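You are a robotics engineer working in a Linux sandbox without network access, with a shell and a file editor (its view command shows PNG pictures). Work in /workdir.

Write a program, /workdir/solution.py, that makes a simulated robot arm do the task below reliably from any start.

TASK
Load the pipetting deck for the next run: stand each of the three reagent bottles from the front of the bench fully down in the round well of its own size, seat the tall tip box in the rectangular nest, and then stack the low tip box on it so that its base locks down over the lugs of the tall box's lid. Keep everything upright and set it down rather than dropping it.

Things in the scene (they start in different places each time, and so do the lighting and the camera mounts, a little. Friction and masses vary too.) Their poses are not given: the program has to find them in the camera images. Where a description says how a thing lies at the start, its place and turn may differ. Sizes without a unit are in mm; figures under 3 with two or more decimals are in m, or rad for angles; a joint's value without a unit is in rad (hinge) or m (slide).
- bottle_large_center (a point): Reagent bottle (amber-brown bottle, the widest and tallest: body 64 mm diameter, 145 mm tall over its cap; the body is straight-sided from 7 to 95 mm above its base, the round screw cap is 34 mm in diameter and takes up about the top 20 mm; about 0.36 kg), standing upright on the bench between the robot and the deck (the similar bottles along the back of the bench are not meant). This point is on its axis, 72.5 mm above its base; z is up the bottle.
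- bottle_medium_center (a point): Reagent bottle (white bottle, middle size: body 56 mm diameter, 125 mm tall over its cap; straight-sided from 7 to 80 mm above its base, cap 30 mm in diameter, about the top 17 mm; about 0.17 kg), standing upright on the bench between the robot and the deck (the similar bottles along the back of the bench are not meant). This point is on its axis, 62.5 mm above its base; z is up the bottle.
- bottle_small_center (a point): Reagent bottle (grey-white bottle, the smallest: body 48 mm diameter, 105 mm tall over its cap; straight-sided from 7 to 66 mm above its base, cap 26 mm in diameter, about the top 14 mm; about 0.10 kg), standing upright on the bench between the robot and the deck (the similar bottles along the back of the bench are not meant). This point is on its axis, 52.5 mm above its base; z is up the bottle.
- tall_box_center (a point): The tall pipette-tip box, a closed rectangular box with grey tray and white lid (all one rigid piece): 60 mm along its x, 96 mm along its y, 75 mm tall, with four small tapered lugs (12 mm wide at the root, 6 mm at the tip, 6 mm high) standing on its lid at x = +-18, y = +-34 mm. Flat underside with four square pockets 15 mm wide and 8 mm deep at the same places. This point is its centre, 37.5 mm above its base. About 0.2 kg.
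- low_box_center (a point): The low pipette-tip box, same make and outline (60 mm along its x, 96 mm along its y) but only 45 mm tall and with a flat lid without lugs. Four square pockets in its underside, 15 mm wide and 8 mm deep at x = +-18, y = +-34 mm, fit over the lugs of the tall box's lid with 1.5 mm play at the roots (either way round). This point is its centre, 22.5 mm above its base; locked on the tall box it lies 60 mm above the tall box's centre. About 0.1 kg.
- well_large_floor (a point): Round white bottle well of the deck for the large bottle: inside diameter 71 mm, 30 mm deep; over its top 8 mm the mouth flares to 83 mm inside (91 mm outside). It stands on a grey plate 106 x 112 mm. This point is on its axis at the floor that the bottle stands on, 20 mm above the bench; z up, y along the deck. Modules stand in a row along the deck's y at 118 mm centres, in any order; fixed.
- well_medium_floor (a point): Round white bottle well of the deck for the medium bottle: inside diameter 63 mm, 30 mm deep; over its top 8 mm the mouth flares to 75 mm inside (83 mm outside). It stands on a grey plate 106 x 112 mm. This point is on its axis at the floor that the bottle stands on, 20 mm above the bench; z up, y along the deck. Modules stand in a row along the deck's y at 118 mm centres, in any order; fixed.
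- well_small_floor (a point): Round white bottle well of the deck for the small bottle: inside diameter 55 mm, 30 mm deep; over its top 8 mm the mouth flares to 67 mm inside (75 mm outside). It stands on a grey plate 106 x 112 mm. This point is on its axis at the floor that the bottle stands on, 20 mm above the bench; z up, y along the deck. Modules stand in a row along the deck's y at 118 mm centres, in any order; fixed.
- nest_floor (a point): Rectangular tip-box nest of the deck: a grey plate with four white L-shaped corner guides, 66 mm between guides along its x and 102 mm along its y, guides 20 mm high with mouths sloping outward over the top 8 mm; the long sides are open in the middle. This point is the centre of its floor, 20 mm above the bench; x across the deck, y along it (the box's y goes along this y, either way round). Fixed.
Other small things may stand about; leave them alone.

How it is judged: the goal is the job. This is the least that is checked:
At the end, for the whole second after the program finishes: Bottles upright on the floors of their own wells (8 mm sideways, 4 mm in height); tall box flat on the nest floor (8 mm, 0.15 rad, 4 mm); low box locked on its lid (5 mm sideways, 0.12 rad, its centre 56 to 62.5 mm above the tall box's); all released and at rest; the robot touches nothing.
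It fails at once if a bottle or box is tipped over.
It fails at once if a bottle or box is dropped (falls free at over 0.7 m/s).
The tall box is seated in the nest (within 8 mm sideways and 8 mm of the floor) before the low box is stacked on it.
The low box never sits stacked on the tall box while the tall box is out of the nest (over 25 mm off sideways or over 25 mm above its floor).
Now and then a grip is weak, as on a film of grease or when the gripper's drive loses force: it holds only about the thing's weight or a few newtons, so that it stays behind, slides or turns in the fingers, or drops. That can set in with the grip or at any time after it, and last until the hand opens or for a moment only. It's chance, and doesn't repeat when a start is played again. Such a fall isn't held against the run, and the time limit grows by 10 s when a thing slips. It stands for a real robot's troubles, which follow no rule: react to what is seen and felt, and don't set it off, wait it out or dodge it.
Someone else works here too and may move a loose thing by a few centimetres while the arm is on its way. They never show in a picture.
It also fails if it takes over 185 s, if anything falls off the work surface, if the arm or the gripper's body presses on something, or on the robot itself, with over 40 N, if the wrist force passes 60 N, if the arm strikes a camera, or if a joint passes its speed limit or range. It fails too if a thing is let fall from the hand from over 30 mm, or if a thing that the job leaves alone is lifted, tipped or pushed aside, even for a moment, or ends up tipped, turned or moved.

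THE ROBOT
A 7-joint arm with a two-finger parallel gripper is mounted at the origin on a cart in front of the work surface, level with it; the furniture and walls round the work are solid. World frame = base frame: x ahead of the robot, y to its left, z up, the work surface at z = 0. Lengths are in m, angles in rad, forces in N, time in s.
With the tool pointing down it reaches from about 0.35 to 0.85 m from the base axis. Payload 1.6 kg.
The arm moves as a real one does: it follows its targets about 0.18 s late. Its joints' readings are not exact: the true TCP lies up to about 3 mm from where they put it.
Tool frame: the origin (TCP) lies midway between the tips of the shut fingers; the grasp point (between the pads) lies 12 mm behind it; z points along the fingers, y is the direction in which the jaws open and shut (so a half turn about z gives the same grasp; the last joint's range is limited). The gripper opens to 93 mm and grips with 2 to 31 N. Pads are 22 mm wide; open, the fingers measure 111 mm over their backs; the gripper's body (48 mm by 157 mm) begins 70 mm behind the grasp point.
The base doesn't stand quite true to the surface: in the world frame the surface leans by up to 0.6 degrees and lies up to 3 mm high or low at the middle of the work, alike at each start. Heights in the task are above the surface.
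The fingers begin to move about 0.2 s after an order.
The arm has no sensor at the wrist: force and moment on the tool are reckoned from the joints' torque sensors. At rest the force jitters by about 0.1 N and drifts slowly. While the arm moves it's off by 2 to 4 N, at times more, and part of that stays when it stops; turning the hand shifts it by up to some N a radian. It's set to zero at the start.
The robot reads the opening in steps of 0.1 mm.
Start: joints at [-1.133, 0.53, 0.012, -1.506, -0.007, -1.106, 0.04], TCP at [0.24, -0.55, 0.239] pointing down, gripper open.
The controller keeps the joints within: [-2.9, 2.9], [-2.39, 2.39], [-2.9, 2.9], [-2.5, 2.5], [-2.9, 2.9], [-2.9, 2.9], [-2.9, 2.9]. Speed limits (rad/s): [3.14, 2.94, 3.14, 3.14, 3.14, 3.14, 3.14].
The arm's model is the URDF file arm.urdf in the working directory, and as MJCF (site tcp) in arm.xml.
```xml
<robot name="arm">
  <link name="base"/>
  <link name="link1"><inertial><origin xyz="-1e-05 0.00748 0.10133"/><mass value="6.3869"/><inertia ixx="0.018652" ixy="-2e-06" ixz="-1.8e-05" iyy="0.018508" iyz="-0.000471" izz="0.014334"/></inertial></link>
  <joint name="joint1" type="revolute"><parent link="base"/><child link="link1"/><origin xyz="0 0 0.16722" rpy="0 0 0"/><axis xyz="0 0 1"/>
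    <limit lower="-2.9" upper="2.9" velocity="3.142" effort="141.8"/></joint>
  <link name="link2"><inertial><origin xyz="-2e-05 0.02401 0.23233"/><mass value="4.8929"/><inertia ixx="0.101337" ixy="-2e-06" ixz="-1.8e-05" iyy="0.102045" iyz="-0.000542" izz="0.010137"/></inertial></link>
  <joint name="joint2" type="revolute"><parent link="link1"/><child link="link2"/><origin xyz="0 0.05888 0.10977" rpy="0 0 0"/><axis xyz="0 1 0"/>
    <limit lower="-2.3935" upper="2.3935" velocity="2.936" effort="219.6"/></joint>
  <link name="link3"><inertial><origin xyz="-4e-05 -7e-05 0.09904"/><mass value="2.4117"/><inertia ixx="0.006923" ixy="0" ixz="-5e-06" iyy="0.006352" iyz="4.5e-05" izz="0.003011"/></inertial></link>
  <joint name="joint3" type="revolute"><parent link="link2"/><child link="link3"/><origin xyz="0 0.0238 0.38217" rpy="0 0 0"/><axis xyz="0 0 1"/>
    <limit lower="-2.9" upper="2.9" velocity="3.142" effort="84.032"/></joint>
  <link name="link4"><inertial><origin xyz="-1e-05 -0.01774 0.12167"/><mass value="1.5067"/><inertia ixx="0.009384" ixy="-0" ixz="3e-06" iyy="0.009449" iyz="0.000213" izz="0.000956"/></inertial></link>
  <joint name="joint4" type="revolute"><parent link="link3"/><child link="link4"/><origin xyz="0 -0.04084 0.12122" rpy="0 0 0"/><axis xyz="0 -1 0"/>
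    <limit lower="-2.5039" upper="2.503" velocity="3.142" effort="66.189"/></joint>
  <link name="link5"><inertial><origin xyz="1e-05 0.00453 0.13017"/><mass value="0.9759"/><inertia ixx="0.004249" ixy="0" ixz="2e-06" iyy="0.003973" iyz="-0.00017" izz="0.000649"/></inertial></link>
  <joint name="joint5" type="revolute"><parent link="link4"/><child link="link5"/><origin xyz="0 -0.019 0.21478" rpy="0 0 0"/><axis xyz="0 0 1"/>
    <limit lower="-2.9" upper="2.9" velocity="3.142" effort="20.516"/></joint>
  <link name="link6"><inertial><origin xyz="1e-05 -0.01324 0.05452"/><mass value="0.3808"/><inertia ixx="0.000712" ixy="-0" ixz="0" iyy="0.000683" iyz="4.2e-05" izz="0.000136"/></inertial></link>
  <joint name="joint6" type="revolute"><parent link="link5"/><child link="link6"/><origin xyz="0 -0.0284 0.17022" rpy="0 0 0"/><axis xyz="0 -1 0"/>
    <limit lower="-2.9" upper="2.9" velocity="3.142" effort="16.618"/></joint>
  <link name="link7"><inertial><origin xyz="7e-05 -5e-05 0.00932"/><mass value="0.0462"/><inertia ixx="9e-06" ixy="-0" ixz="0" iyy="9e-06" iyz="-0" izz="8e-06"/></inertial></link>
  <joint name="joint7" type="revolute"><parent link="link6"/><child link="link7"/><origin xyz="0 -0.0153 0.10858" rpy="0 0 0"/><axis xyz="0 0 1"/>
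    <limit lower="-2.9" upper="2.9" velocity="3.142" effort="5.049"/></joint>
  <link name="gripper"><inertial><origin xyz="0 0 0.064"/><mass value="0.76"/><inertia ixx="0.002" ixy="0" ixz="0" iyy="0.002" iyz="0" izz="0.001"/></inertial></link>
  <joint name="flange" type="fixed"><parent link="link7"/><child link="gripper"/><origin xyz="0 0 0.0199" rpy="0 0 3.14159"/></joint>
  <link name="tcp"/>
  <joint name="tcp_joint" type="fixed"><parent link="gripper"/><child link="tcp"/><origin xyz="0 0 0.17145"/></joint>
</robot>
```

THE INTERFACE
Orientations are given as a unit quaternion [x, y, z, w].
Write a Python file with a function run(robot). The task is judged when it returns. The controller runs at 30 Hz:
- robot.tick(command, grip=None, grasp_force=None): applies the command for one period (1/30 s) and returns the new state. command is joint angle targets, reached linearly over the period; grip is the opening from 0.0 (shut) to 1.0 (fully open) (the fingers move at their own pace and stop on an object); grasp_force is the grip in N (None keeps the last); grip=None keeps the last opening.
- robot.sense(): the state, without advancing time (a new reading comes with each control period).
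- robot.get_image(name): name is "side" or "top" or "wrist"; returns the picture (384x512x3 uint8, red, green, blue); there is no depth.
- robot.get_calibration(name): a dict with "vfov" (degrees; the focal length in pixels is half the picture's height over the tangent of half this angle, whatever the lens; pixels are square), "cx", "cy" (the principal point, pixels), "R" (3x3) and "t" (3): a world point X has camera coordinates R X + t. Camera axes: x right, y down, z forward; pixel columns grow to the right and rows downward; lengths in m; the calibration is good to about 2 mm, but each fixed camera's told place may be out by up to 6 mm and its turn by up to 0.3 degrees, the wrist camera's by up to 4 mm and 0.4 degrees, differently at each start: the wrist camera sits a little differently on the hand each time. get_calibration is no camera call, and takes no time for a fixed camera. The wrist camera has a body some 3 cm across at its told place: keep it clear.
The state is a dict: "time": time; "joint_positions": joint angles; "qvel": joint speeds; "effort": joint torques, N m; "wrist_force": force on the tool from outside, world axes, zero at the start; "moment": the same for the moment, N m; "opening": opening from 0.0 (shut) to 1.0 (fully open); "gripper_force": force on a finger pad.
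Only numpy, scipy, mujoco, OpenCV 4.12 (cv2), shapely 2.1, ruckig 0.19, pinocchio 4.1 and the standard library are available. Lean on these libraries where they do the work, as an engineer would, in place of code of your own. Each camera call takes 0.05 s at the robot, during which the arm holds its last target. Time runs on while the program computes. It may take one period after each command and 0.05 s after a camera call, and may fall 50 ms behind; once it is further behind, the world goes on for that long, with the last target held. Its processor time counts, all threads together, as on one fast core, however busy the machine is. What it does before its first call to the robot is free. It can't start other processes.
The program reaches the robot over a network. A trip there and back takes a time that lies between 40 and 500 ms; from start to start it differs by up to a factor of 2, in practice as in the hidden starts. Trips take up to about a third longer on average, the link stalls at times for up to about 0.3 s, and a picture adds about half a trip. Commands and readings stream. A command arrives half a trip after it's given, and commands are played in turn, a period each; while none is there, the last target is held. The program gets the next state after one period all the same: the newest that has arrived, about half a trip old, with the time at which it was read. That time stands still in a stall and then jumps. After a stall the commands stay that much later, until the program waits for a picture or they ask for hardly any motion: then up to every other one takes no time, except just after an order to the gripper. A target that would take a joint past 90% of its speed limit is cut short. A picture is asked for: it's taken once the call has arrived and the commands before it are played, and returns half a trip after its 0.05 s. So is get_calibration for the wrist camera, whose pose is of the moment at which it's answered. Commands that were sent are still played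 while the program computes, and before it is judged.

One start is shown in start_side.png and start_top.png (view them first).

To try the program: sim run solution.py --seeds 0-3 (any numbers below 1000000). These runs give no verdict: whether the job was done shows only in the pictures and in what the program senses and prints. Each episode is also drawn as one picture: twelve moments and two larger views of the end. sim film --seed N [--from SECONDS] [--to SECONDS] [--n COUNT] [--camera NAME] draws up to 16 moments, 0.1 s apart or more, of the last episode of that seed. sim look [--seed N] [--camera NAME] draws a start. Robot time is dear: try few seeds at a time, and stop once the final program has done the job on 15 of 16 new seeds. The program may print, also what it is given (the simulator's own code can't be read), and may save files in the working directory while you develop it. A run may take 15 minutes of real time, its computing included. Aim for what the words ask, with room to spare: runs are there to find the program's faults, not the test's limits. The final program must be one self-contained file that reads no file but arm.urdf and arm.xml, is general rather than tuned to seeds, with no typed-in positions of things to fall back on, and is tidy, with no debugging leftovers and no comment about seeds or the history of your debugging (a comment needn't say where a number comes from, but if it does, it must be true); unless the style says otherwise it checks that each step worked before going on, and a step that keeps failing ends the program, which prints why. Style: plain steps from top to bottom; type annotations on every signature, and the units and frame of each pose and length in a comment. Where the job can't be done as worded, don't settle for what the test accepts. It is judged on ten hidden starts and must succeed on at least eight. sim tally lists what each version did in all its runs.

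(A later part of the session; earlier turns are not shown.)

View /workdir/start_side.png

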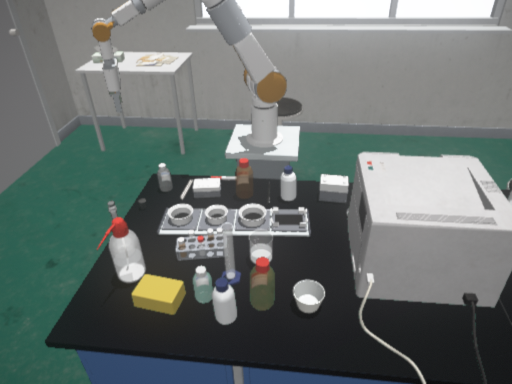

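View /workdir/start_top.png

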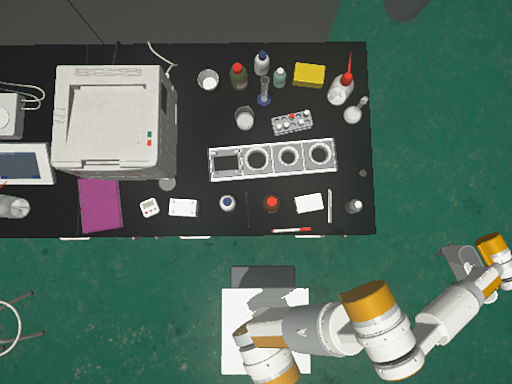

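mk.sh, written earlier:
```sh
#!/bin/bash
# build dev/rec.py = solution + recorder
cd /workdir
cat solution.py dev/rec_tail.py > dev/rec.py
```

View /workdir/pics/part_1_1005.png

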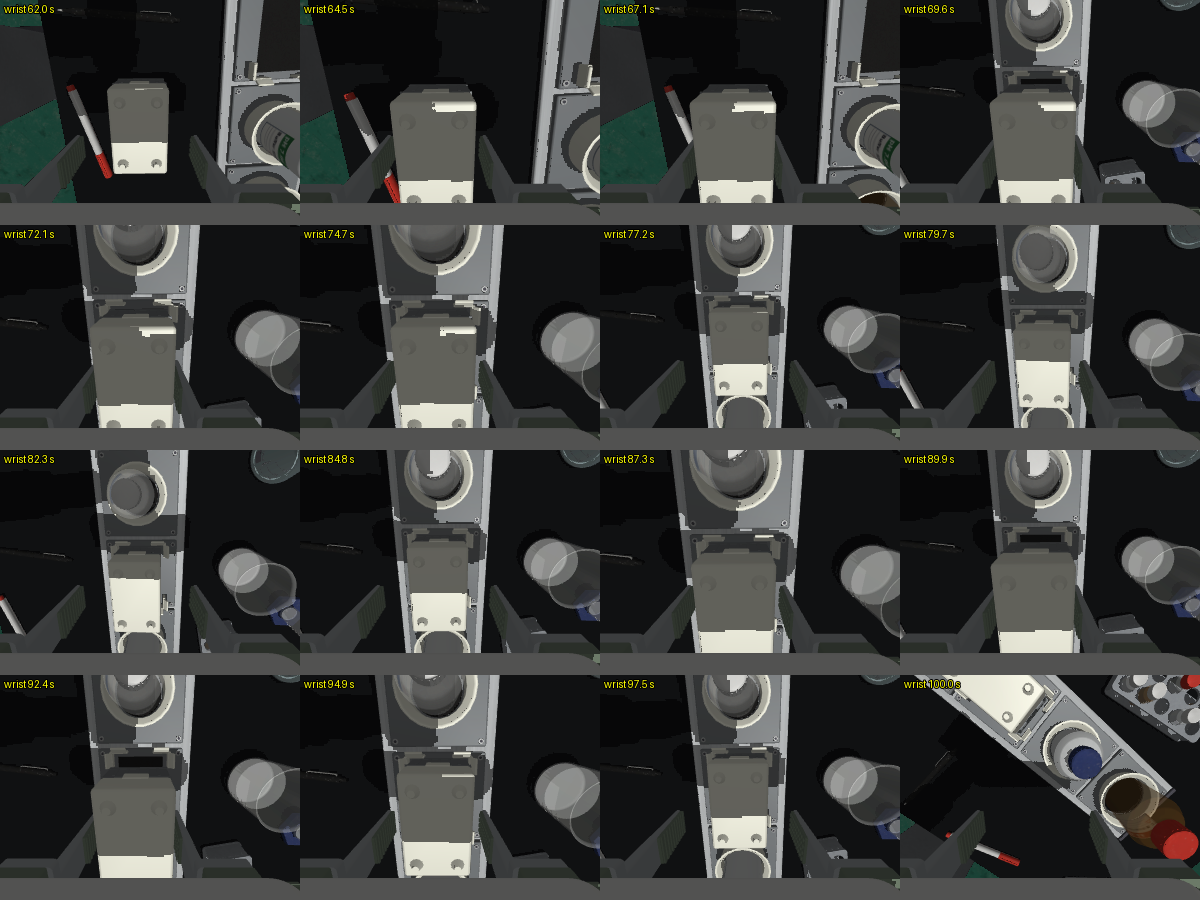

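```bash
cd /workdir && cat dev/mk.sh; cat dev/ov2.py; sh dev/mk.sh; sim run dev/rec.py --seeds 1005 2>&1 | tail -90; ls -t data | head -2
```

```text
#!/bin/bash
# build dev/rec.py = solution + recorder
cd /workdir
cat solution.py dev/rec_tail.py > dev/rec.py
import sys; sys.path.insert(0,'dev')
from ov import *
T=[]
for a in sys.argv[1:]:
    f,*ts=a.split(','); o=load_(glob.glob(f'data/r_*{f}.pkl')[0]); E=list(entries(o))
    for t in ts:
        k,i,n,W,s,v,h=min(E,key=lambda e:abs(o['images'][e[1]][2]['time']-float(t)))
        T.append(tile(o['images'][i][1],v,W,TH[n].parts,f"{f} {o['images'][i][2]['time']:.1f} {k} {n} {s:.2f}",2.6))
sheet(T,3)
seed 1005: ran (136.1 s, 8.91 s of it while the program computed)
  peaks (forces smoothed over 0.04 s; joint_speed as a share of its limit): {'wrist_N': 12.88, 'joint_speed': 0.66}
  printed:
    data/r_1799226030652.pkl
    10.0 deck 627.3 -2.7 3.4 | 0.030 0.001 0.004 top [0.0047 0.0056 0.    ]
    26.5 hover large bottle s=0.95 0.6 -0.3 -1.4 | -1.601 0.000 0.000
    large bottle: seated, 0.6 mm off centre, -1.4 mm in height
    43.3 hover medium bottle s=0.87 -1.1 0.2 -1.6 | -1.601 0.000 0.000
    medium bottle: seated, 1.1 mm off centre, -1.6 mm in height
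    59.2 hover small bottle s=0.93 -0.4 0.2 -0.0 | -1.601 0.000 0.000
    small bottle: seated, 0.4 mm off centre, -0.0 mm in height
    75.6   fallen s=0.81 618.0 71.6 49.2 | 1.608 0.021 0.062
    75.6   tall box s=0.81 16.0 7.1 25.4 | 0.007 0.021 0.062 t=0.066
    77.8   tall box s=0.80 2.0 -1.3 2.4 | -0.007 0.001 -0.000 t=0.066
    77.8 hover tall box s=0.80 17.7 5.6 27.9 | -0.000 0.022 0.062
    80.4   tall box s=0.80 12.5 -7.9 4.7 | -0.006 0.001 -0.001 t=0.066
    tall box: it is not between the fingers
    82.1   fallen s=0.72 618.8 69.4 45.5 | 1.602 0.012 0.094
    82.1   tall box s=0.72 -20.7 -0.2 -32.5 | 0.006 -0.024 -0.061 t=0.005
    84.1   fallen s=0.69 625.8 57.3 24.3 | 1.600 -0.031 -0.002
    84.1   tall box s=0.66 4.6 0.4 1.0 | 0.000 0.000 0.000 t=0.011
    84.1 hover tall box s=0.66 13.4 -0.2 0.7 | -0.002 0.000 0.000
    87.2   tall box s=0.66 -4.6 -0.2 -0.1 | 0.005 0.000 0.000 t=0.004
    89.1   held tall box s=0.65 0.8 0.5 -0.4 | -0.004 -0.012 0.003 op 59.8 gf 28
    90.6   held tall box s=0.60 0.3 0.1 -0.0 | -0.002 -0.004 0.002 op 59.8 gf 28
    93.5   feel v=0.02 free=False dz=10.0
    95.6   fallen s=0.81 626.1 44.7 33.1 | -1.569 -0.129 0.004
    95.6   tall box s=0.72 -0.8 2.4 1.3 | -0.011 0.000 0.000 t=0.002
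    95.6 hover tall box s=0.72 -0.4 0.5 16.4 | -0.011 0.000 0.000
    98.7   tall box s=0.72 11.4 0.3 -0.4 | 0.015 0.000 0.000 t=0.007
    tall box: it is not between the fingers
    100.3   fallen s=0.84 625.7 41.8 35.3 | -1.574 -0.212 0.001
    100.3   tall box s=0.84 -25.3 -0.3 -4.4 | 3.105 -0.212 0.001 t=0.212
    102.4   tall box s=0.76 0.1 -0.2 -0.5 | -0.004 -0.004 -0.001 t=0.216
    102.4 hover tall box s=0.76 -14.6 0.5 11.1 | 3.104 -0.216 0.001
    104.9   tall box s=0.76 0.4 0.4 -0.2 | 0.006 0.000 -0.000 t=0.215
    106.7   held tall box s=0.64 -0.2 -0.4 0.1 | -0.000 0.001 0.002 op 59.8 gf 28
    115.6   fallen s=0.74 625.9 58.0 24.5 | -1.540 0.019 0.002
    115.6   tall box s=0.72 -0.7 0.2 0.4 | -0.001 0.000 0.000 t=0.004
    115.6 hover tall box s=0.72 0.5 -0.3 0.7 | 3.141 0.000 0.000
    tall box: seated, 0.6 mm off centre, +0.7 mm in height
    133.5 hover low box s=0.93 0.5 -0.1 0.1 | 3.137 0.000 0.000
    low box: seated, 0.5 mm off centre, +0.1 mm in height
    The deck is loaded.
seed 1005 drawn, picture: /workdir/pics/film_40_1005.png
1 run
r_1799226030652.pkl
r_1799225683534.pkl
```

```bash
cd /workdir && cat dev/ov.py; cat dev/rec_tail.py; ls data | wc -l; ls dev; python dev/ov2.py 030652,61.5,64.3,69.5,75.3,77.5,80.3,84,87,89 
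```

View /workdir/m.png

```text
import sys,pickle,glob; sys.path.insert(0,'.')
from solution import *
np.set_printoptions(precision=4,suppress=True,linewidth=160)
def things():
    try: return {t.name:t for t in make_things()}
    except NameError: return {t.name:t for t in [make_bottle("large bottle", "red", 0.064, 0.145, 0.095, 0.034, 0.020, 0.071),make_bottle("medium bottle", "blue", 0.056, 0.125, 0.080, 0.030, 0.017, 0.054),make_bottle("small bottle", "white", 0.048, 0.105, 0.066, 0.026, 0.014, 0.042),make_box("tall box", 0.075, 0.006, 0.042), make_box("low box", 0.045, 0, 0.019)]}
TH=things()
def load_(f):
    if isinstance(f,int): f=sorted(glob.glob('data/r_*'))[f]
    return pickle.load(open(f,'rb'))
def entries(o):
    for kind,i,name,F,sup,mount,hand,*sk in o['log']:
        W=hand@F@(sk[0] if sk else np.eye(4)) if kind=='sight_held' else F
        yield kind,i,name,W,sup,View(o['images'][i][1],o['cal']['wrist'],hand@mount,350),hand
def tile(im,v,W,parts,txt,z=2):
    big=cv2.resize(im[...,::-1],None,fx=z,fy=z,interpolation=cv2.INTER_CUBIC).copy()
    p,_,_=outline(v,W,parts)
    for u in (v.pixels(apply(W,p))+.5)*z-.5: cv2.circle(big,tuple(int(round(a)) for a in u),1,(0,255,0),-1)
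    t=big[int(110*z):int(370*z),int(115*z):int(365*z)].copy(); cv2.putText(t,txt,(5,15),0,.5,(0,255,255),1); return t
def sheet(T,n=4,f='m.png'):
    while len(T)%n: T.append(T[0]*0)
    cv2.imwrite(f,np.vstack([np.hstack(T[i:i+n]) for i in range(0,len(T),n)]))
if __name__=='__main__':
    a=sys.argv[1]; o=load_(int(a) if len(a)<4 else glob.glob(f'data/r_*{a}.pkl')[0]); E=list(entries(o))[int(sys.argv[2]):int(sys.argv[3])]
    sheet([tile(o['images'][i][1],v,W,TH[n].parts,f"{o['images'][i][2]['time']:.1f} {k} {n} {s:.2f}",2 if len(E)<=12 else 1.3) for k,i,n,W,s,v,h in E],4 if len(E)<=12 else 6)

_run = run
class _Rec:
    def __init__(s, r): s.r=r; s.ticks=[]; s.images=[]; s.cal={}
    def tick(s,q,grip=None,grasp_force=None):
        st=s.r.tick(q,grip=grip,grasp_force=grasp_force); s.ticks.append((np.array(q),grip,st)); return st
    def sense(s): return s.r.sense()
    def get_calibration(s,n):
        c=s.r.get_calibration(n); s.cal[n]=c; return c
    def get_image(s,n):
        im=s.r.get_image(n); s.images.append((n,im,s.r.sense())); return im
_LOG=[]
def _wrap(name):
    f=globals()[name]
    def g(*a,**k):
        r=f(*a,**k); _LOG.append((name,len(_R.images)-1,[x.name for x in a if isinstance(x,Thing)][0],r.frame,r.support,_ARM[0].mount.copy(),_ARM[0].hand(),[x.skew for x in a if isinstance(x,Thing)][0],[x.copy() for x in a if isinstance(x,np.ndarray)])); return r
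    globals()[name]=g
_wrap('sight'); _wrap('sight_held'); _wrap('sight_fallen')
def _say(name,fmt):
    f=globals()[name]
    def g(*a,**k):
        r=f(*a,**k); t=fmt(a,r)
        if t: print(f"{_ARM[0].state['time']:.1f} {t}")
        return r
    globals()[name]=g
def _mm(p): return ' '.join(f'{x*1000:.1f}' for x in p[:3])+' | '+' '.join(f'{x:.3f}' for x in p[3:])
_say('note',lambda a,r:f"  {a[0].name} s={_LAST[0]:.2f} {_mm(r)} t={tilt_of(a[1]):.3f}" if _LAST[0]<.75 or np.linalg.norm(r[:3])>.004 or tilt_of(a[1])>.055 else '')
_say('sight_held',lambda a,r:f"  held {a[1].name} s={r.support:.2f} {_mm(pose_of(inverse(a[2])@r.frame))} op {a[0].opening()*1000:.1f} gf {a[0].state['gripper_force']:.0f}" if r.support<.75 or np.abs(pose_of(inverse(a[2])@r.frame)[:3]).max()>.0015 or a[0].state['gripper_force']<25 else '')
_say('sight_fallen',lambda a,r:f"  fallen s={r.support:.2f} {_mm(pose_of(r.frame))}")
_say('hover',lambda a,r:f"hover {a[2].name} s={_LAST[0]:.2f} {_mm(pose_of(inverse(a[2].seat)@a[2].frame))}" if np.linalg.norm((a[2].seat-a[2].frame)[:2,3])<.07 else '')
_LAST=[0]
def _keep(a,r): _LAST[0]=r.support
_say('sight_standing',_keep)
_say('survey_deck',lambda a,r:f"deck {_mm(pose_of(a[1].deck))} top {a[1].top_error}")
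_ft=Arm.feel_to
def _f(s,p,v,l):
    r=_ft(s,p,v,l)
    if r==(v<.01): print(f"{s.state['time']:.1f}   feel v={v} free={r} dz={(s.hand()[2,3]-p[2])*1000:.1f}")
    return r
Arm.feel_to=_f
_ARM=[]
_init=Arm.__init__
def _i(s,r): _ARM.append(s); _init(s,r)
Arm.__init__=_i
def run(robot):
    global _R
    import pickle,time,traceback
    np.set_printoptions(precision=4, suppress=True, linewidth=150)
    _R=_Rec(robot); name=f'data/r_{int(time.time()*1000)}.pkl'; print(name)
    try: _run(_R)
    finally: pickle.dump(dict(ticks=_R.ticks,images=_R.images,cal=_R.cal,log=_LOG),open(name,'wb'))
33
bulk.py
cal.py
cal2.py
grips.py
inj.py
inj_tail.py
k.py
log.py
mk.sh
ov.py
ov2.py
probe0.py
probe1.py
rec.py
rec_tail.py
reg.py
reg2.py
reg3.py
shape.py
shape2.py
shape3.py
soldbg.py
toptest.py
tr.py
tt2.py
vis.py
z.py
```

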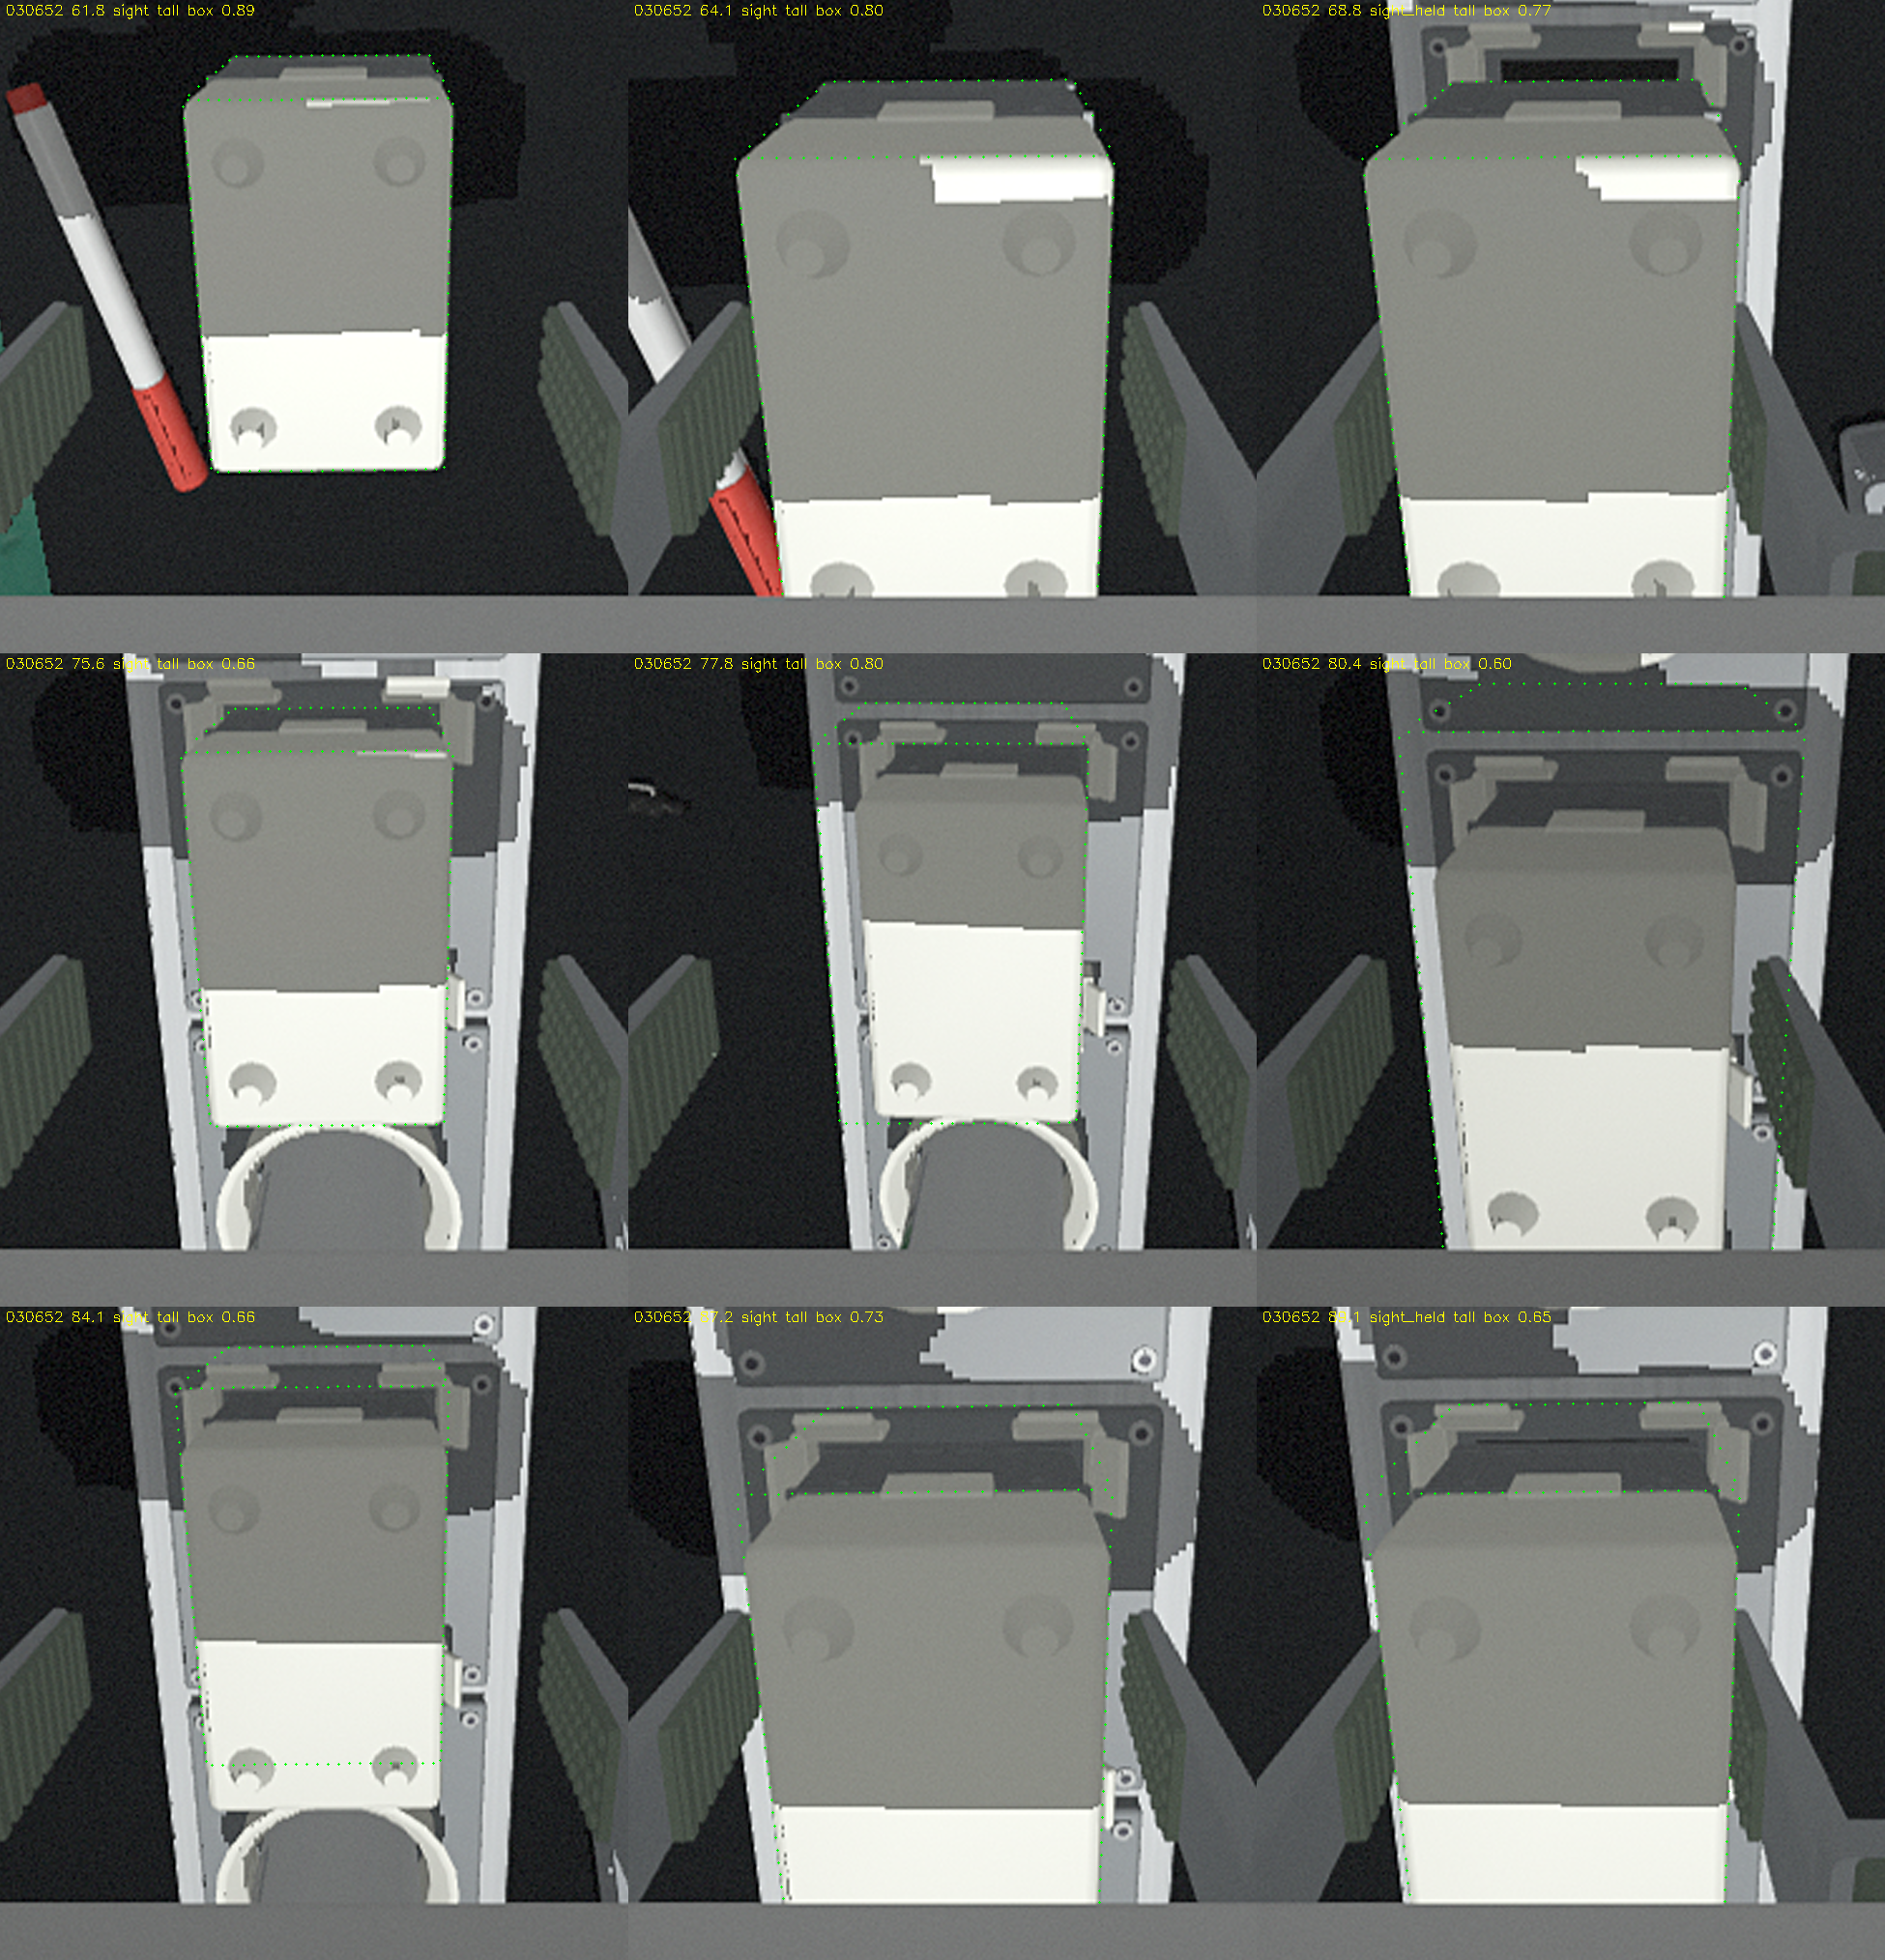

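```bash
cd /workdir && cp solution.py dev/solution_v13.py && cat dev/reg3.py; cat > dev/skirt.py <<'E'
import sys; sys.path.insert(0,'dev')
from ov import *
# brightness profile down the front face of the boxes, from good fits
res={'tall box':[], 'low box':[]}; T={'tall box':[], 'low box':[]}
for f in sorted(glob.glob('data/r_*')):
    o=load_(f)
    if 'log' not in o or not o['log'] or len(o['log'][0])<9: continue
    for k,i,n,W,s,v,h in entries(o):
        if n in res and k=='sight' and s>.8 and (inverse(h)@W)[2,3]>-0.05 and tilt_of(W)<.02:
            H=TH[n].height; sg=np.sign((inverse(W)@v.camera)[0,3])
            zs=np.arange(H+0.004,-0.004,-0.00025); ys=np.arange(-.034,.034,.00025)
            P=np.stack(np.broadcast_arrays(sg*0.048,ys[None],zs[:,None]),-1)
            T[n].append(v.colours(v.pixels(apply(W,P))))
for n in T:
    print(n,len(T[n])); m=np.mean(T[n],0); cv2.imwrite(n[:3]+'.png',cv2.resize(m[...,::-1],None,fx=2,fy=2))
    H=TH[n].height; zs=np.arange(H+0.004,-0.004,-0.00025)
    g=np.gradient(m[:,[60,65,70,200,205,210]].mean((1,2))); 
    from scipy.signal import find_peaks
    print([(round(zs[j]*1000,1),round(g[j],2)) for j in find_peaks(abs(g),0.5)[0]])
a,b=cv2.imread('tal.png'),cv2.imread('low.png'); c=np.zeros_like(a); c[:len(b)]=b; cv2.imwrite('m.png',np.hstack([a,c]))
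E
python dev/skirt.py; rm tal.png low.png
```

View /workdir/m.png

```text
import sys,time; sys.path.insert(0,'dev')
from ov import *
m=mujoco.MjModel.from_xml_path('arm.xml'); d=mujoco.MjData(m)
T=[]
for f,dk,seat in [('541721',(.618,.027,.0034,-.081),(.6133,-.0318)),('542444',(.639,.011,.0034,-.02),(.6405,.0703)),('541300',(.617,-.008,.0037,-.015),(.6197,.1688)),('543340',(.631,-.011,.004,-.079),(.6267,-.07))]:
    o=load_(glob.glob(f'data/r_*{f}.pkl')[0]); _,im,s=o['images'][-1]; d.qpos[:]=s['joint_positions']; mujoco.mj_kinematics(m,d); h=np.eye(4); h[:3,:3]=d.site_xmat[0].reshape(3,3); h[:3,3]=d.site_xpos[0]; h=h@Arm.FLIP
    v=View(im,o['cal']['wrist'],h@o['log'][0][5],350); th=TH['tall box']; th.frame=upright(h@frame(.02,0,-.17)); th.seat=frame(*seat,.023); c=Cell([],frame(*dk),[],None)
    t0=time.time(); r=sight_fallen(v,c,th,.1); print(r.support,pose_of(r.frame),pose_of(th.frame),time.time()-t0)
    big=cv2.resize(im[...,::-1],None,fx=2,fy=2,interpolation=cv2.INTER_CUBIC).copy()
    for u in v.pixels(apply(r.frame,outline(v,r.frame,th.parts)[0]))*2+.5: cv2.circle(big,tuple(int(a) for a in u),1,(0,255,0),-1)
    T.append(big)
sheet(T,2)
tall box 19
[(np.float64(76.0), np.float32(-3.0)), (np.float64(45.0), np.float32(-0.69)), (np.float64(43.0), np.float32(-0.8)), (np.float64(41.0), np.float32(-0.83)), (np.float64(39.2), np.float32(-0.94)), (np.float64(36.7), np.float32(-0.59)), (np.float64(3.2), np.float32(-1.14)), (np.float64(1.7), np.float32(-1.28)), (np.float64(0.7), np.float32(-1.34)), (np.float64(-0.0), np.float32(-1.32)), (np.float64(-0.8), np.float32(-1.3))]
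low box 14
[(np.float64(46.5), np.float32(-2.36)), (np.float64(29.7), np.float32(-0.55)), (np.float64(21.0), np.float32(-0.53)), (np.float64(20.0), np.float32(-0.59)), (np.float64(19.0), np.float32(-0.6)), (np.float64(18.2), np.float32(-0.58)), (np.float64(17.0), np.float32(-0.56)), (np.float64(14.0), np.float32(-0.51)), (np.float64(10.2), np.float32(-0.53)), (np.float64(9.5), np.float32(-0.56)), (np.float64(8.2), np.float32(-0.72)), (np.float64(7.2), np.float32(-0.76)), (np.float64(6.5), np.float32(-0.74)), (np.float64(6.0), np.float32(-0.72)), (np.float64(5.5), np.float32(-0.72)), (np.float64(0.5), np.float32(-1.67)), (np.float64(-0.3), np.float32(-1.69))]
[ WARN:0@1.419] global loadsave.cpp:1063 imwrite_ Unsupported depth image for selected encoder is fallbacked to CV_8U.
```

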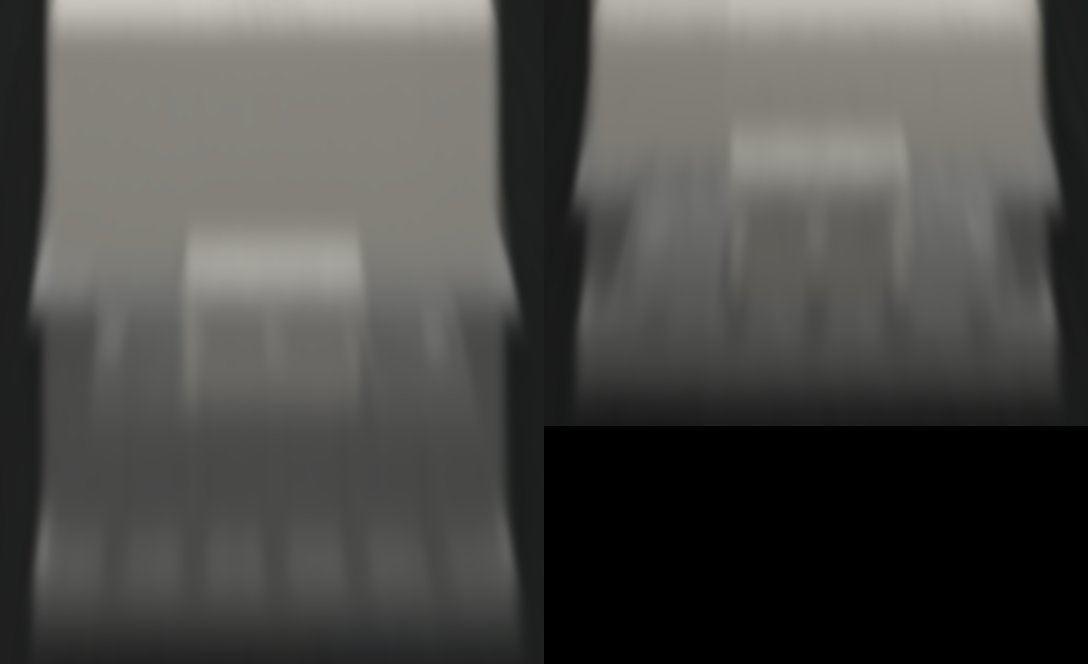

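```bash
cd /workdir && nproc && cat > dev/cover.py <<'E'
import sys; sys.path.insert(0,'dev')
from ov import *
def dist(v,th,W,inset=.004):
    H=th.height
    c=oblong(.048-inset,.030-inset,H); rim=np.vstack([np.linspace(c[i],c[(i+1)%4],12,endpoint=False) for i in range(4)])
    mid=grid(span(.024,.004),span(.012,.012),[H])
    p=v.pixels(apply(W,rim)); q=v.pixels(apply(W,mid))
    a=v.colours(p[None])[0][v.shows(p)]; b=v.colours(q[None])[0][v.shows(q)]
    if len(a)==0 or len(b)==0: return None
    return a,b
if __name__=='__main__':
  rows=[]
  for f in sorted(glob.glob('data/r_*')):
    o=load_(f)
    if 'log' not in o or not o['log'] or len(o['log'][0])<9: continue
    for k,i,n,W,s,v,h in entries(o):
        if 'box' in n and s>.55:
            v.limit[1]=338
            r=dist(v,TH[n],W)
            if r is None: continue
            a,b=r; d=np.abs(a[:,None]-b).max(2).min(1); lo=np.percentile(b.mean(1),10)
            print(f[-10:-4],f"{o['images'][i][2]['time']:.1f}",k,n,f"s={s:.2f} lo={lo:.0f} hi={b.mean(1).max():.0f} like={np.mean(d<15):.2f} like+={np.mean((d<15)|(a.min(1)>225)):.2f} notdark={np.mean(a.mean(1)>.85*lo):.2f}")
E
python dev/cover.py > c.txt; wc -l c.txt; grep 030652 c.txt; echo; grep -v 030652 c.txt | sort -t= -k6 -n | head -50
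```

```text
4
234 c.txt
030652 61.8 sight tall box s=0.89 lo=144 hi=253 like=1.00 like+=1.00 notdark=1.00
030652 61.8 sight tall box s=0.89 lo=144 hi=253 like=1.00 like+=1.00 notdark=1.00
030652 64.1 sight tall box s=0.80 lo=143 hi=251 like=1.00 like+=1.00 notdark=1.00
030652 65.9 sight_held tall box s=0.80 lo=142 hi=250 like=0.97 like+=0.97 notdark=1.00
030652 68.8 sight_held tall box s=0.77 lo=137 hi=244 like=0.97 like+=0.97 notdark=1.00
030652 75.6 sight tall box s=0.66 lo=137 hi=248 like=1.00 like+=1.00 notdark=1.00
030652 75.6 sight_fallen tall box s=0.81 lo=138 hi=249 like=0.52 like+=0.52 notdark=0.88
030652 75.6 sight tall box s=0.67 lo=137 hi=149 like=0.48 like+=0.79 notdark=0.85
030652 77.8 sight tall box s=0.80 lo=133 hi=247 like=0.44 like+=0.44 notdark=0.73
030652 77.8 sight tall box s=0.68 lo=131 hi=245 like=0.73 like+=0.73 notdark=0.77
030652 80.4 sight tall box s=0.60 lo=120 hi=227 like=0.34 like+=0.34 notdark=0.40
030652 82.1 sight tall box s=0.63 lo=127 hi=239 like=0.56 like+=0.56 notdark=0.88
030652 82.1 sight_fallen tall box s=0.72 lo=232 hi=239 like=0.54 like+=0.54 notdark=0.58
030652 82.1 sight tall box s=0.72 lo=194 hi=239 like=0.96 like+=0.96 notdark=0.58
030652 84.1 sight tall box s=0.66 lo=130 hi=241 like=0.69 like+=0.69 notdark=0.77
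030652 84.1 sight_fallen tall box s=0.69 lo=131 hi=241 like=1.00 like+=1.00 notdark=1.00
030652 87.2 sight tall box s=0.73 lo=137 hi=246 like=0.97 like+=0.97 notdark=0.97
030652 89.1 sight_held tall box s=0.65 lo=136 hi=245 like=0.97 like+=0.97 notdark=1.00
030652 90.6 sight_held tall box s=0.60 lo=135 hi=243 like=0.97 like+=0.97 notdark=0.97
030652 95.6 sight tall box s=0.72 lo=141 hi=248 like=0.94 like+=0.94 notdark=0.94
030652 95.6 sight_fallen tall box s=0.81 lo=141 hi=249 like=1.00 like+=1.00 notdark=1.00
030652 98.7 sight tall box s=0.72 lo=143 hi=214 like=0.54 like+=0.69 notdark=0.63
030652 100.3 sight tall box s=0.72 lo=127 hi=231 like=0.85 like+=0.85 notdark=0.98
030652 100.3 sight_fallen tall box s=0.84 lo=127 hi=232 like=1.00 like+=1.00 notdark=1.00
030652 102.4 sight tall box s=0.76 lo=116 hi=221 like=1.00 like+=1.00 notdark=1.00
030652 104.9 sight tall box s=0.64 lo=123 hi=229 like=0.97 like+=0.97 notdark=1.00
030652 106.7 sight_held tall box s=0.64 lo=126 hi=233 like=1.00 like+=1.00 notdark=1.00
030652 108.7 sight_held tall box s=0.78 lo=137 hi=244 like=1.00 like+=1.00 notdark=1.00
030652 115.6 sight tall box s=0.72 lo=138 hi=249 like=1.00 like+=1.00 notdark=1.00
030652 115.6 sight_fallen tall box s=0.74 lo=138 hi=249 like=1.00 like+=1.00 notdark=1.00
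030652 120.3 sight low box s=0.99 lo=136 hi=246 like=1.00 like+=1.00 notdark=1.00
030652 122.6 sight low box s=0.93 lo=112 hi=216 like=1.00 like+=1.00 notdark=1.00
030652 124.3 sight_held low box s=0.89 lo=112 hi=216 like=1.00 like+=1.00 notdark=1.00
030652 128.5 sight_held low box s=0.93 lo=111 hi=216 like=1.00 like+=1.00 notdark=1.00
030652 133.5 sight low box s=0.93 lo=127 hi=236 like=0.98 like+=0.98 notdark=1.00

232214 82.4 sight low box s=0.95 lo=212 hi=217 like=0.39 like+=0.39 notdark=0.39
541721 61.9 sight low box s=0.60 lo=164 hi=178 like=0.44 like+=0.44 notdark=1.00
670738 63.8 sight tall box s=0.72 lo=211 hi=214 like=0.55 like+=0.55 notdark=0.55
670738 65.6 sight_held tall box s=0.70 lo=211 hi=214 like=0.55 like+=0.55 notdark=0.55
801435 63.2 sight tall box s=0.71 lo=211 hi=214 like=0.55 like+=0.55 notdark=0.55
801435 67.9 sight tall box s=0.74 lo=211 hi=214 like=0.55 like+=0.55 notdark=0.55
801435 69.5 sight_held tall box s=0.70 lo=211 hi=214 like=0.55 like+=0.55 notdark=0.55
670738 69.6 sight_fallen tall box s=0.82 lo=233 hi=238 like=0.60 like+=0.60 notdark=0.67
801777 96.6 sight_fallen low box s=0.98 lo=226 hi=229 like=0.60 like+=0.60 notdark=0.60
542444 60.7 sight tall box s=0.94 lo=136 hi=216 like=0.61 like+=0.61 notdark=1.00
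670738 58.9 sight_fallen tall box s=0.71 lo=198 hi=215 like=0.62 like+=0.62 notdark=0.42
683872 69.3 sight_held tall box s=0.92 lo=131 hi=198 like=0.65 like+=0.65 notdark=1.00
542444 62.3 sight_held tall box s=0.93 lo=136 hi=216 like=0.68 like+=0.68 notdark=1.00
683872 67.5 sight tall box s=0.91 lo=131 hi=199 like=0.68 like+=0.68 notdark=1.00
683872 64.8 sight low box s=0.71 lo=133 hi=175 like=0.69 like+=0.69 notdark=1.00
670738 76.1 sight tall box s=0.55 lo=123 hi=208 like=0.73 like+=0.73 notdark=0.75
670738 91.6 sight_fallen tall box s=0.57 lo=155 hi=208 like=0.73 like+=0.73 notdark=0.77
683534 65.7 sight low box s=0.63 lo=149 hi=232 like=0.73 like+=0.73 notdark=1.00
232214 93.8 sight low box s=0.94 lo=215 hi=218 like=0.75 like+=0.75 notdark=0.79
670738 86.2 sight_fallen tall box s=0.55 lo=163 hi=197 like=0.73 like+=0.75 notdark=0.73
670738 91.6 sight tall box s=0.55 lo=122 hi=207 like=0.75 like+=0.75 notdark=0.77
670738 76.1 sight_fallen tall box s=0.62 lo=121 hi=208 like=0.77 like+=0.77 notdark=0.77
670738 83.4 sight_fallen tall box s=0.81 lo=161 hi=213 like=0.75 like+=0.77 notdark=0.81
801435 89.1 sight tall box s=0.80 lo=212 hi=214 like=0.77 like+=0.77 notdark=0.79
137231 75.9 sight low box s=0.97 lo=137 hi=169 like=0.79 like+=0.79 notdark=1.00
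137231 78.2 sight low box s=0.93 lo=138 hi=168 like=0.79 like+=0.79 notdark=1.00
137231 80.5 sight low box s=0.99 lo=137 hi=169 like=0.79 like+=0.79 notdark=1.00
137231 82.5 sight low box s=0.94 lo=138 hi=168 like=0.79 like+=0.79 notdark=1.00
137231 84.2 sight_held low box s=0.94 lo=138 hi=168 like=0.79 like+=0.79 notdark=1.00
232214 76.4 sight tall box s=0.85 lo=215 hi=218 like=0.79 like+=0.79 notdark=0.81
670738 98.9 sight_fallen tall box s=0.81 lo=160 hi=213 like=0.77 like+=0.79 notdark=0.83
670738 61.2 sight low box s=0.66 lo=212 hi=217 like=0.81 like+=0.81 notdark=0.81
670738 96.3 sight_fallen tall box s=0.60 lo=122 hi=208 like=0.81 like+=0.81 notdark=0.81
801435 60.5 sight low box s=0.67 lo=213 hi=217 like=0.81 like+=0.81 notdark=0.81
801435 79.4 sight tall box s=0.76 lo=212 hi=215 like=0.81 like+=0.81 notdark=0.77
683534 92.7 sight_held low box s=0.91 lo=163 hi=219 like=0.82 like+=0.82 notdark=1.00
801435 98.9 sight tall box s=0.96 lo=212 hi=215 like=0.83 like+=0.83 notdark=0.85
137231 68.3 sight_held tall box s=0.85 lo=138 hi=167 like=0.84 like+=0.84 notdark=1.00
136921 82.4 sight_held low box s=0.89 lo=116 hi=206 like=0.85 like+=0.85 notdark=1.00
232214 79.9 sight low box s=0.95 lo=215 hi=217 like=0.85 like+=0.85 notdark=0.85
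137231 73.8 sight tall box s=0.87 lo=137 hi=170 like=0.88 like+=0.88 notdark=1.00
670559 91.6 sight_fallen tall box s=0.72 lo=158 hi=229 like=0.88 like+=0.88 notdark=0.98
670738 76.1 sight tall box s=0.56 lo=124 hi=208 like=0.88 like+=0.88 notdark=0.88
683872 64.8 sight tall box s=0.96 lo=133 hi=204 like=0.88 like+=0.88 notdark=1.00
683872 64.8 sight tall box s=0.96 lo=133 hi=204 like=0.88 like+=0.88 notdark=1.00
137231 91.8 sight low box s=0.90 lo=145 hi=179 like=0.90 like+=0.90 notdark=1.00
543340 69.6 sight tall box s=0.86 lo=143 hi=146 like=0.81 like+=0.90 notdark=1.00
543340 71.3 sight_held tall box s=0.88 lo=141 hi=144 like=0.87 like+=0.90 notdark=1.00
670738 78.7 sight_fallen tall box s=0.83 lo=123 hi=213 like=0.90 like+=0.90 notdark=0.90
670738 94.1 sight_fallen tall box s=0.82 lo=124 hi=213 like=0.90 like+=0.90 notdark=0.90
```

```bash
cd /workdir && cat > dev/cover2.py <<'E'
import sys; sys.path.insert(0,'dev')
from ov import *
from cover import dist
for f in sorted(glob.glob('data/r_*')):
    o=load_(f)
    if 'log' not in o or not o['log'] or len(o['log'][0])<9: continue
    for k,i,n,W,s,v,h in entries(o):
        if 'box' in n and s>.55:
            v.limit[1]=338
            r=dist(v,TH[n],W,.003)
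            if r is None: continue
            a,b=r; ch=lambda x:(x[:,0]-x[:,2])/x.mean(1)
            cb=ch(b); d=np.median(cb)-ch(a)
            print(f[-10:-4],f"{o['images'][i][2]['time']:.1f}",k,n,f"s={s:.2f} lid[{cb.min():.3f},{cb.max():.3f}] warm05={np.mean(d<.05):.2f} warm07={np.mean(d<.07):.2f} d10,90={np.percentile(d,[10,90]).round(3)}")
E
python dev/cover2.py > c.txt; grep 030652 c.txt; echo; grep -v 030652 c.txt | sort -t= -k3 -n | head -40
```

```text
030652 61.8 sight tall box s=0.89 lid[0.023,0.042] warm05=1.00 warm07=1.00 d10,90=[-0.007  0.008]
030652 61.8 sight tall box s=0.89 lid[0.023,0.042] warm05=1.00 warm07=1.00 d10,90=[-0.007  0.008]
030652 64.1 sight tall box s=0.80 lid[0.023,0.043] warm05=1.00 warm07=1.00 d10,90=[-0.003  0.018]
030652 65.9 sight_held tall box s=0.80 lid[0.023,0.046] warm05=1.00 warm07=1.00 d10,90=[-0.002  0.019]
030652 68.8 sight_held tall box s=0.77 lid[0.026,0.046] warm05=1.00 warm07=1.00 d10,90=[-0.005  0.014]
030652 75.6 sight tall box s=0.66 lid[0.024,0.044] warm05=1.00 warm07=1.00 d10,90=[-0.007  0.008]
030652 75.6 sight_fallen tall box s=0.81 lid[0.023,0.044] warm05=0.56 warm07=0.83 d10,90=[-0.001  0.085]
030652 75.6 sight tall box s=0.67 lid[0.030,0.046] warm05=0.85 warm07=0.88 d10,90=[-0.002  0.088]
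030652 77.8 sight tall box s=0.80 lid[0.024,0.046] warm05=0.71 warm07=0.79 d10,90=[-0.014  0.081]
030652 77.8 sight tall box s=0.68 lid[0.025,0.046] warm05=0.77 warm07=0.77 d10,90=[-0.003  0.092]
030652 80.4 sight tall box s=0.60 lid[0.027,0.050] warm05=0.11 warm07=0.49 d10,90=[0.047 0.091]
030652 82.1 sight tall box s=0.63 lid[0.026,0.047] warm05=0.83 warm07=0.90 d10,90=[-0.007  0.072]
030652 82.1 sight_fallen tall box s=0.72 lid[0.025,0.042] warm05=0.90 warm07=0.94 d10,90=[-0.014  0.05 ]
030652 82.1 sight tall box s=0.72 lid[0.025,0.043] warm05=0.98 warm07=1.00 d10,90=[-0.015  0.001]
030652 84.1 sight tall box s=0.66 lid[0.025,0.047] warm05=0.79 warm07=0.79 d10,90=[-0.005  0.087]
030652 84.1 sight_fallen tall box s=0.69 lid[0.025,0.045] warm05=1.00 warm07=1.00 d10,90=[-0.014  0.   ]
030652 87.2 sight tall box s=0.73 lid[0.025,0.047] warm05=0.97 warm07=0.97 d10,90=[-0.005  0.011]
030652 89.1 sight_held tall box s=0.65 lid[0.026,0.046] warm05=0.94 warm07=0.94 d10,90=[-0.003  0.012]
030652 90.6 sight_held tall box s=0.60 lid[0.025,0.045] warm05=0.94 warm07=0.94 d10,90=[-0.003  0.012]
030652 95.6 sight tall box s=0.72 lid[0.023,0.042] warm05=0.90 warm07=0.90 d10,90=[-0.003  0.053]
030652 95.6 sight_fallen tall box s=0.81 lid[0.023,0.042] warm05=1.00 warm07=1.00 d10,90=[-0.004  0.011]
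030652 98.7 sight tall box s=0.72 lid[0.026,0.041] warm05=0.63 warm07=0.91 d10,90=[-0.005  0.068]
030652 100.3 sight tall box s=0.72 lid[0.024,0.042] warm05=0.85 warm07=0.90 d10,90=[-0.012  0.069]
030652 100.3 sight_fallen tall box s=0.84 lid[0.025,0.042] warm05=1.00 warm07=1.00 d10,90=[-0.014  0.002]
030652 102.4 sight tall box s=0.76 lid[0.026,0.046] warm05=1.00 warm07=1.00 d10,90=[-0.013  0.   ]
030652 104.9 sight tall box s=0.64 lid[0.026,0.048] warm05=1.00 warm07=1.00 d10,90=[-0.015 -0.   ]
030652 106.7 sight_held tall box s=0.64 lid[0.025,0.047] warm05=1.00 warm07=1.00 d10,90=[-0.011  0.004]
030652 108.7 sight_held tall box s=0.78 lid[0.025,0.045] warm05=1.00 warm07=1.00 d10,90=[-0.008  0.011]
030652 115.6 sight tall box s=0.72 lid[0.024,0.043] warm05=1.00 warm07=1.00 d10,90=[-0.006  0.009]
030652 115.6 sight_fallen tall box s=0.74 lid[0.024,0.043] warm05=1.00 warm07=1.00 d10,90=[-0.005  0.01 ]
030652 120.3 sight low box s=0.99 lid[0.025,0.044] warm05=1.00 warm07=1.00 d10,90=[-0.009  0.008]
030652 122.6 sight low box s=0.93 lid[0.025,0.051] warm05=1.00 warm07=1.00 d10,90=[-0.004  0.014]
030652 124.3 sight_held low box s=0.89 lid[0.027,0.048] warm05=1.00 warm07=1.00 d10,90=[-0.001  0.014]
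030652 128.5 sight_held low box s=0.93 lid[0.027,0.049] warm05=1.00 warm07=1.00 d10,90=[-0.004  0.012]
030652 133.5 sight low box s=0.93 lid[0.026,0.047] warm05=1.00 warm07=1.00 d10,90=[-0.009  0.01 ]

136756 60.2 sight tall box s=0.95 lid[0.000,0.081] warm05=0.29 warm07=0.38 d10,90=[-0.001  0.079]
541721 61.9 sight tall box s=0.96 lid[-0.008,0.057] warm05=0.42 warm07=1.00 d10,90=[-0.002  0.058]
541721 64.5 sight tall box s=0.92 lid[-0.006,0.062] warm05=0.42 warm07=1.00 d10,90=[-0.003  0.061]
541721 66.2 sight_held tall box s=0.93 lid[-0.007,0.060] warm05=0.42 warm07=1.00 d10,90=[-0.003  0.061]
542444 60.7 sight tall box s=0.94 lid[0.050,0.076] warm05=0.45 warm07=0.65 d10,90=[-0.003  0.077]
542444 62.3 sight_held tall box s=0.93 lid[0.050,0.078] warm05=0.45 warm07=0.65 d10,90=[-0.003  0.078]
541721 61.9 sight low box s=0.60 lid[0.047,0.058] warm05=0.56 warm07=1.00 d10,90=[-0.003  0.058]
137231 64.4 sight_held tall box s=0.90 lid[0.119,0.140] warm05=0.58 warm07=1.00 d10,90=[-0.004  0.059]
683872 94.4 sight low box s=0.91 lid[0.002,0.115] warm05=0.60 warm07=0.65 d10,90=[-0.006  0.091]
137231 62.7 sight tall box s=0.87 lid[0.119,0.139] warm05=0.61 warm07=1.00 d10,90=[-0.004  0.06 ]
683872 69.3 sight_held tall box s=0.92 lid[0.106,0.138] warm05=0.61 warm07=0.65 d10,90=[-0.006  0.091]
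683872 81.8 sight low box s=0.98 lid[0.092,0.109] warm05=0.65 warm07=0.67 d10,90=[-0.005  0.096]
542444 58.3 sight tall box s=0.96 lid[0.050,0.081] warm05=0.67 warm07=0.69 d10,90=[-0.004  0.074]
683872 79.7 sight tall box s=0.91 lid[0.042,0.130] warm05=0.67 warm07=0.98 d10,90=[-0.006  0.059]
683872 67.5 sight tall box s=0.91 lid[0.105,0.139] warm05=0.68 warm07=0.68 d10,90=[-0.002  0.095]
137231 60.3 sight tall box s=0.95 lid[0.111,0.136] warm05=0.71 warm07=0.71 d10,90=[-0.011  0.087]
683872 64.8 sight tall box s=0.96 lid[0.099,0.134] warm05=0.71 warm07=0.83 d10,90=[-0.004  0.105]
683872 64.8 sight tall box s=0.96 lid[0.099,0.134] warm05=0.71 warm07=0.83 d10,90=[-0.004  0.105]
137231 75.9 sight low box s=0.97 lid[0.136,0.161] warm05=0.79 warm07=0.79 d10,90=[-0.005  0.076]
137231 78.2 sight low box s=0.93 lid[0.140,0.159] warm05=0.79 warm07=1.00 d10,90=[-0.006  0.063]
137231 80.5 sight low box s=0.99 lid[0.135,0.161] warm05=0.79 warm07=0.79 d10,90=[-0.007  0.077]
137231 82.5 sight low box s=0.94 lid[0.140,0.158] warm05=0.79 warm07=1.00 d10,90=[-0.006  0.062]
137231 84.2 sight_held low box s=0.94 lid[0.138,0.160] warm05=0.79 warm07=1.00 d10,90=[-0.006  0.062]
683872 64.8 sight low box s=0.71 lid[0.107,0.136] warm05=0.81 warm07=0.81 d10,90=[-0.011  0.094]
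137231 68.3 sight_held tall box s=0.85 lid[0.139,0.159] warm05=0.84 warm07=0.97 d10,90=[-0.005  0.062]
137231 87.0 sight_held low box s=0.89 lid[0.130,0.147] warm05=0.85 warm07=0.97 d10,90=[-0.004  0.064]
137231 91.8 sight low box s=0.90 lid[0.130,0.158] warm05=0.85 warm07=0.94 d10,90=[-0.012  0.061]
542444 58.3 sight low box s=0.61 lid[0.045,0.078] warm05=0.85 warm07=1.00 d10,90=[-0.019  0.052]
137231 73.8 sight tall box s=0.87 lid[0.136,0.165] warm05=0.88 warm07=0.92 d10,90=[-0.011  0.069]
683872 89.1 sight_held low box s=0.88 lid[0.000,0.112] warm05=0.91 warm07=0.94 d10,90=[-0.001  0.016]
801435 79.4 sight tall box s=0.76 lid[0.028,0.036] warm05=0.92 warm07=0.94 d10,90=[-0.005  0.003]
670738 96.3 sight_fallen tall box s=0.60 lid[-0.003,0.034] warm05=0.96 warm07=1.00 d10,90=[-0.008  0.033]
683872 84.2 sight low box s=0.94 lid[0.094,0.109] warm05=0.97 warm07=0.97 d10,90=[-0.001  0.01 ]
683872 86.1 sight_held low box s=0.94 lid[0.094,0.110] warm05=0.97 warm07=0.97 d10,90=[-0.001  0.011]
670559 88.9 sight_fallen tall box s=0.58 lid[0.021,0.035] warm05=0.98 warm07=0.98 d10,90=[-0.002  0.015]
670738 69.6 sight_fallen tall box s=0.82 lid[0.028,0.033] warm05=0.98 warm07=1.00 d10,90=[-0.014  0.002]
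801435 89.1 sight tall box s=0.80 lid[0.029,0.037] warm05=0.98 warm07=0.98 d10,90=[-0.007  0.003]
135930 62.0 sight tall box s=0.97 lid[-0.002,0.054] warm05=1.00 warm07=1.00 d10,90=[-0.013  0.032]
135930 64.5 sight tall box s=0.92 lid[0.008,0.056] warm05=1.00 warm07=1.00 d10,90=[-0.004  0.035]
135930 66.4 sight_held tall box s=0.88 lid[0.006,0.056] warm05=1.00 warm07=1.00 d10,90=[-0.005  0.031]
```

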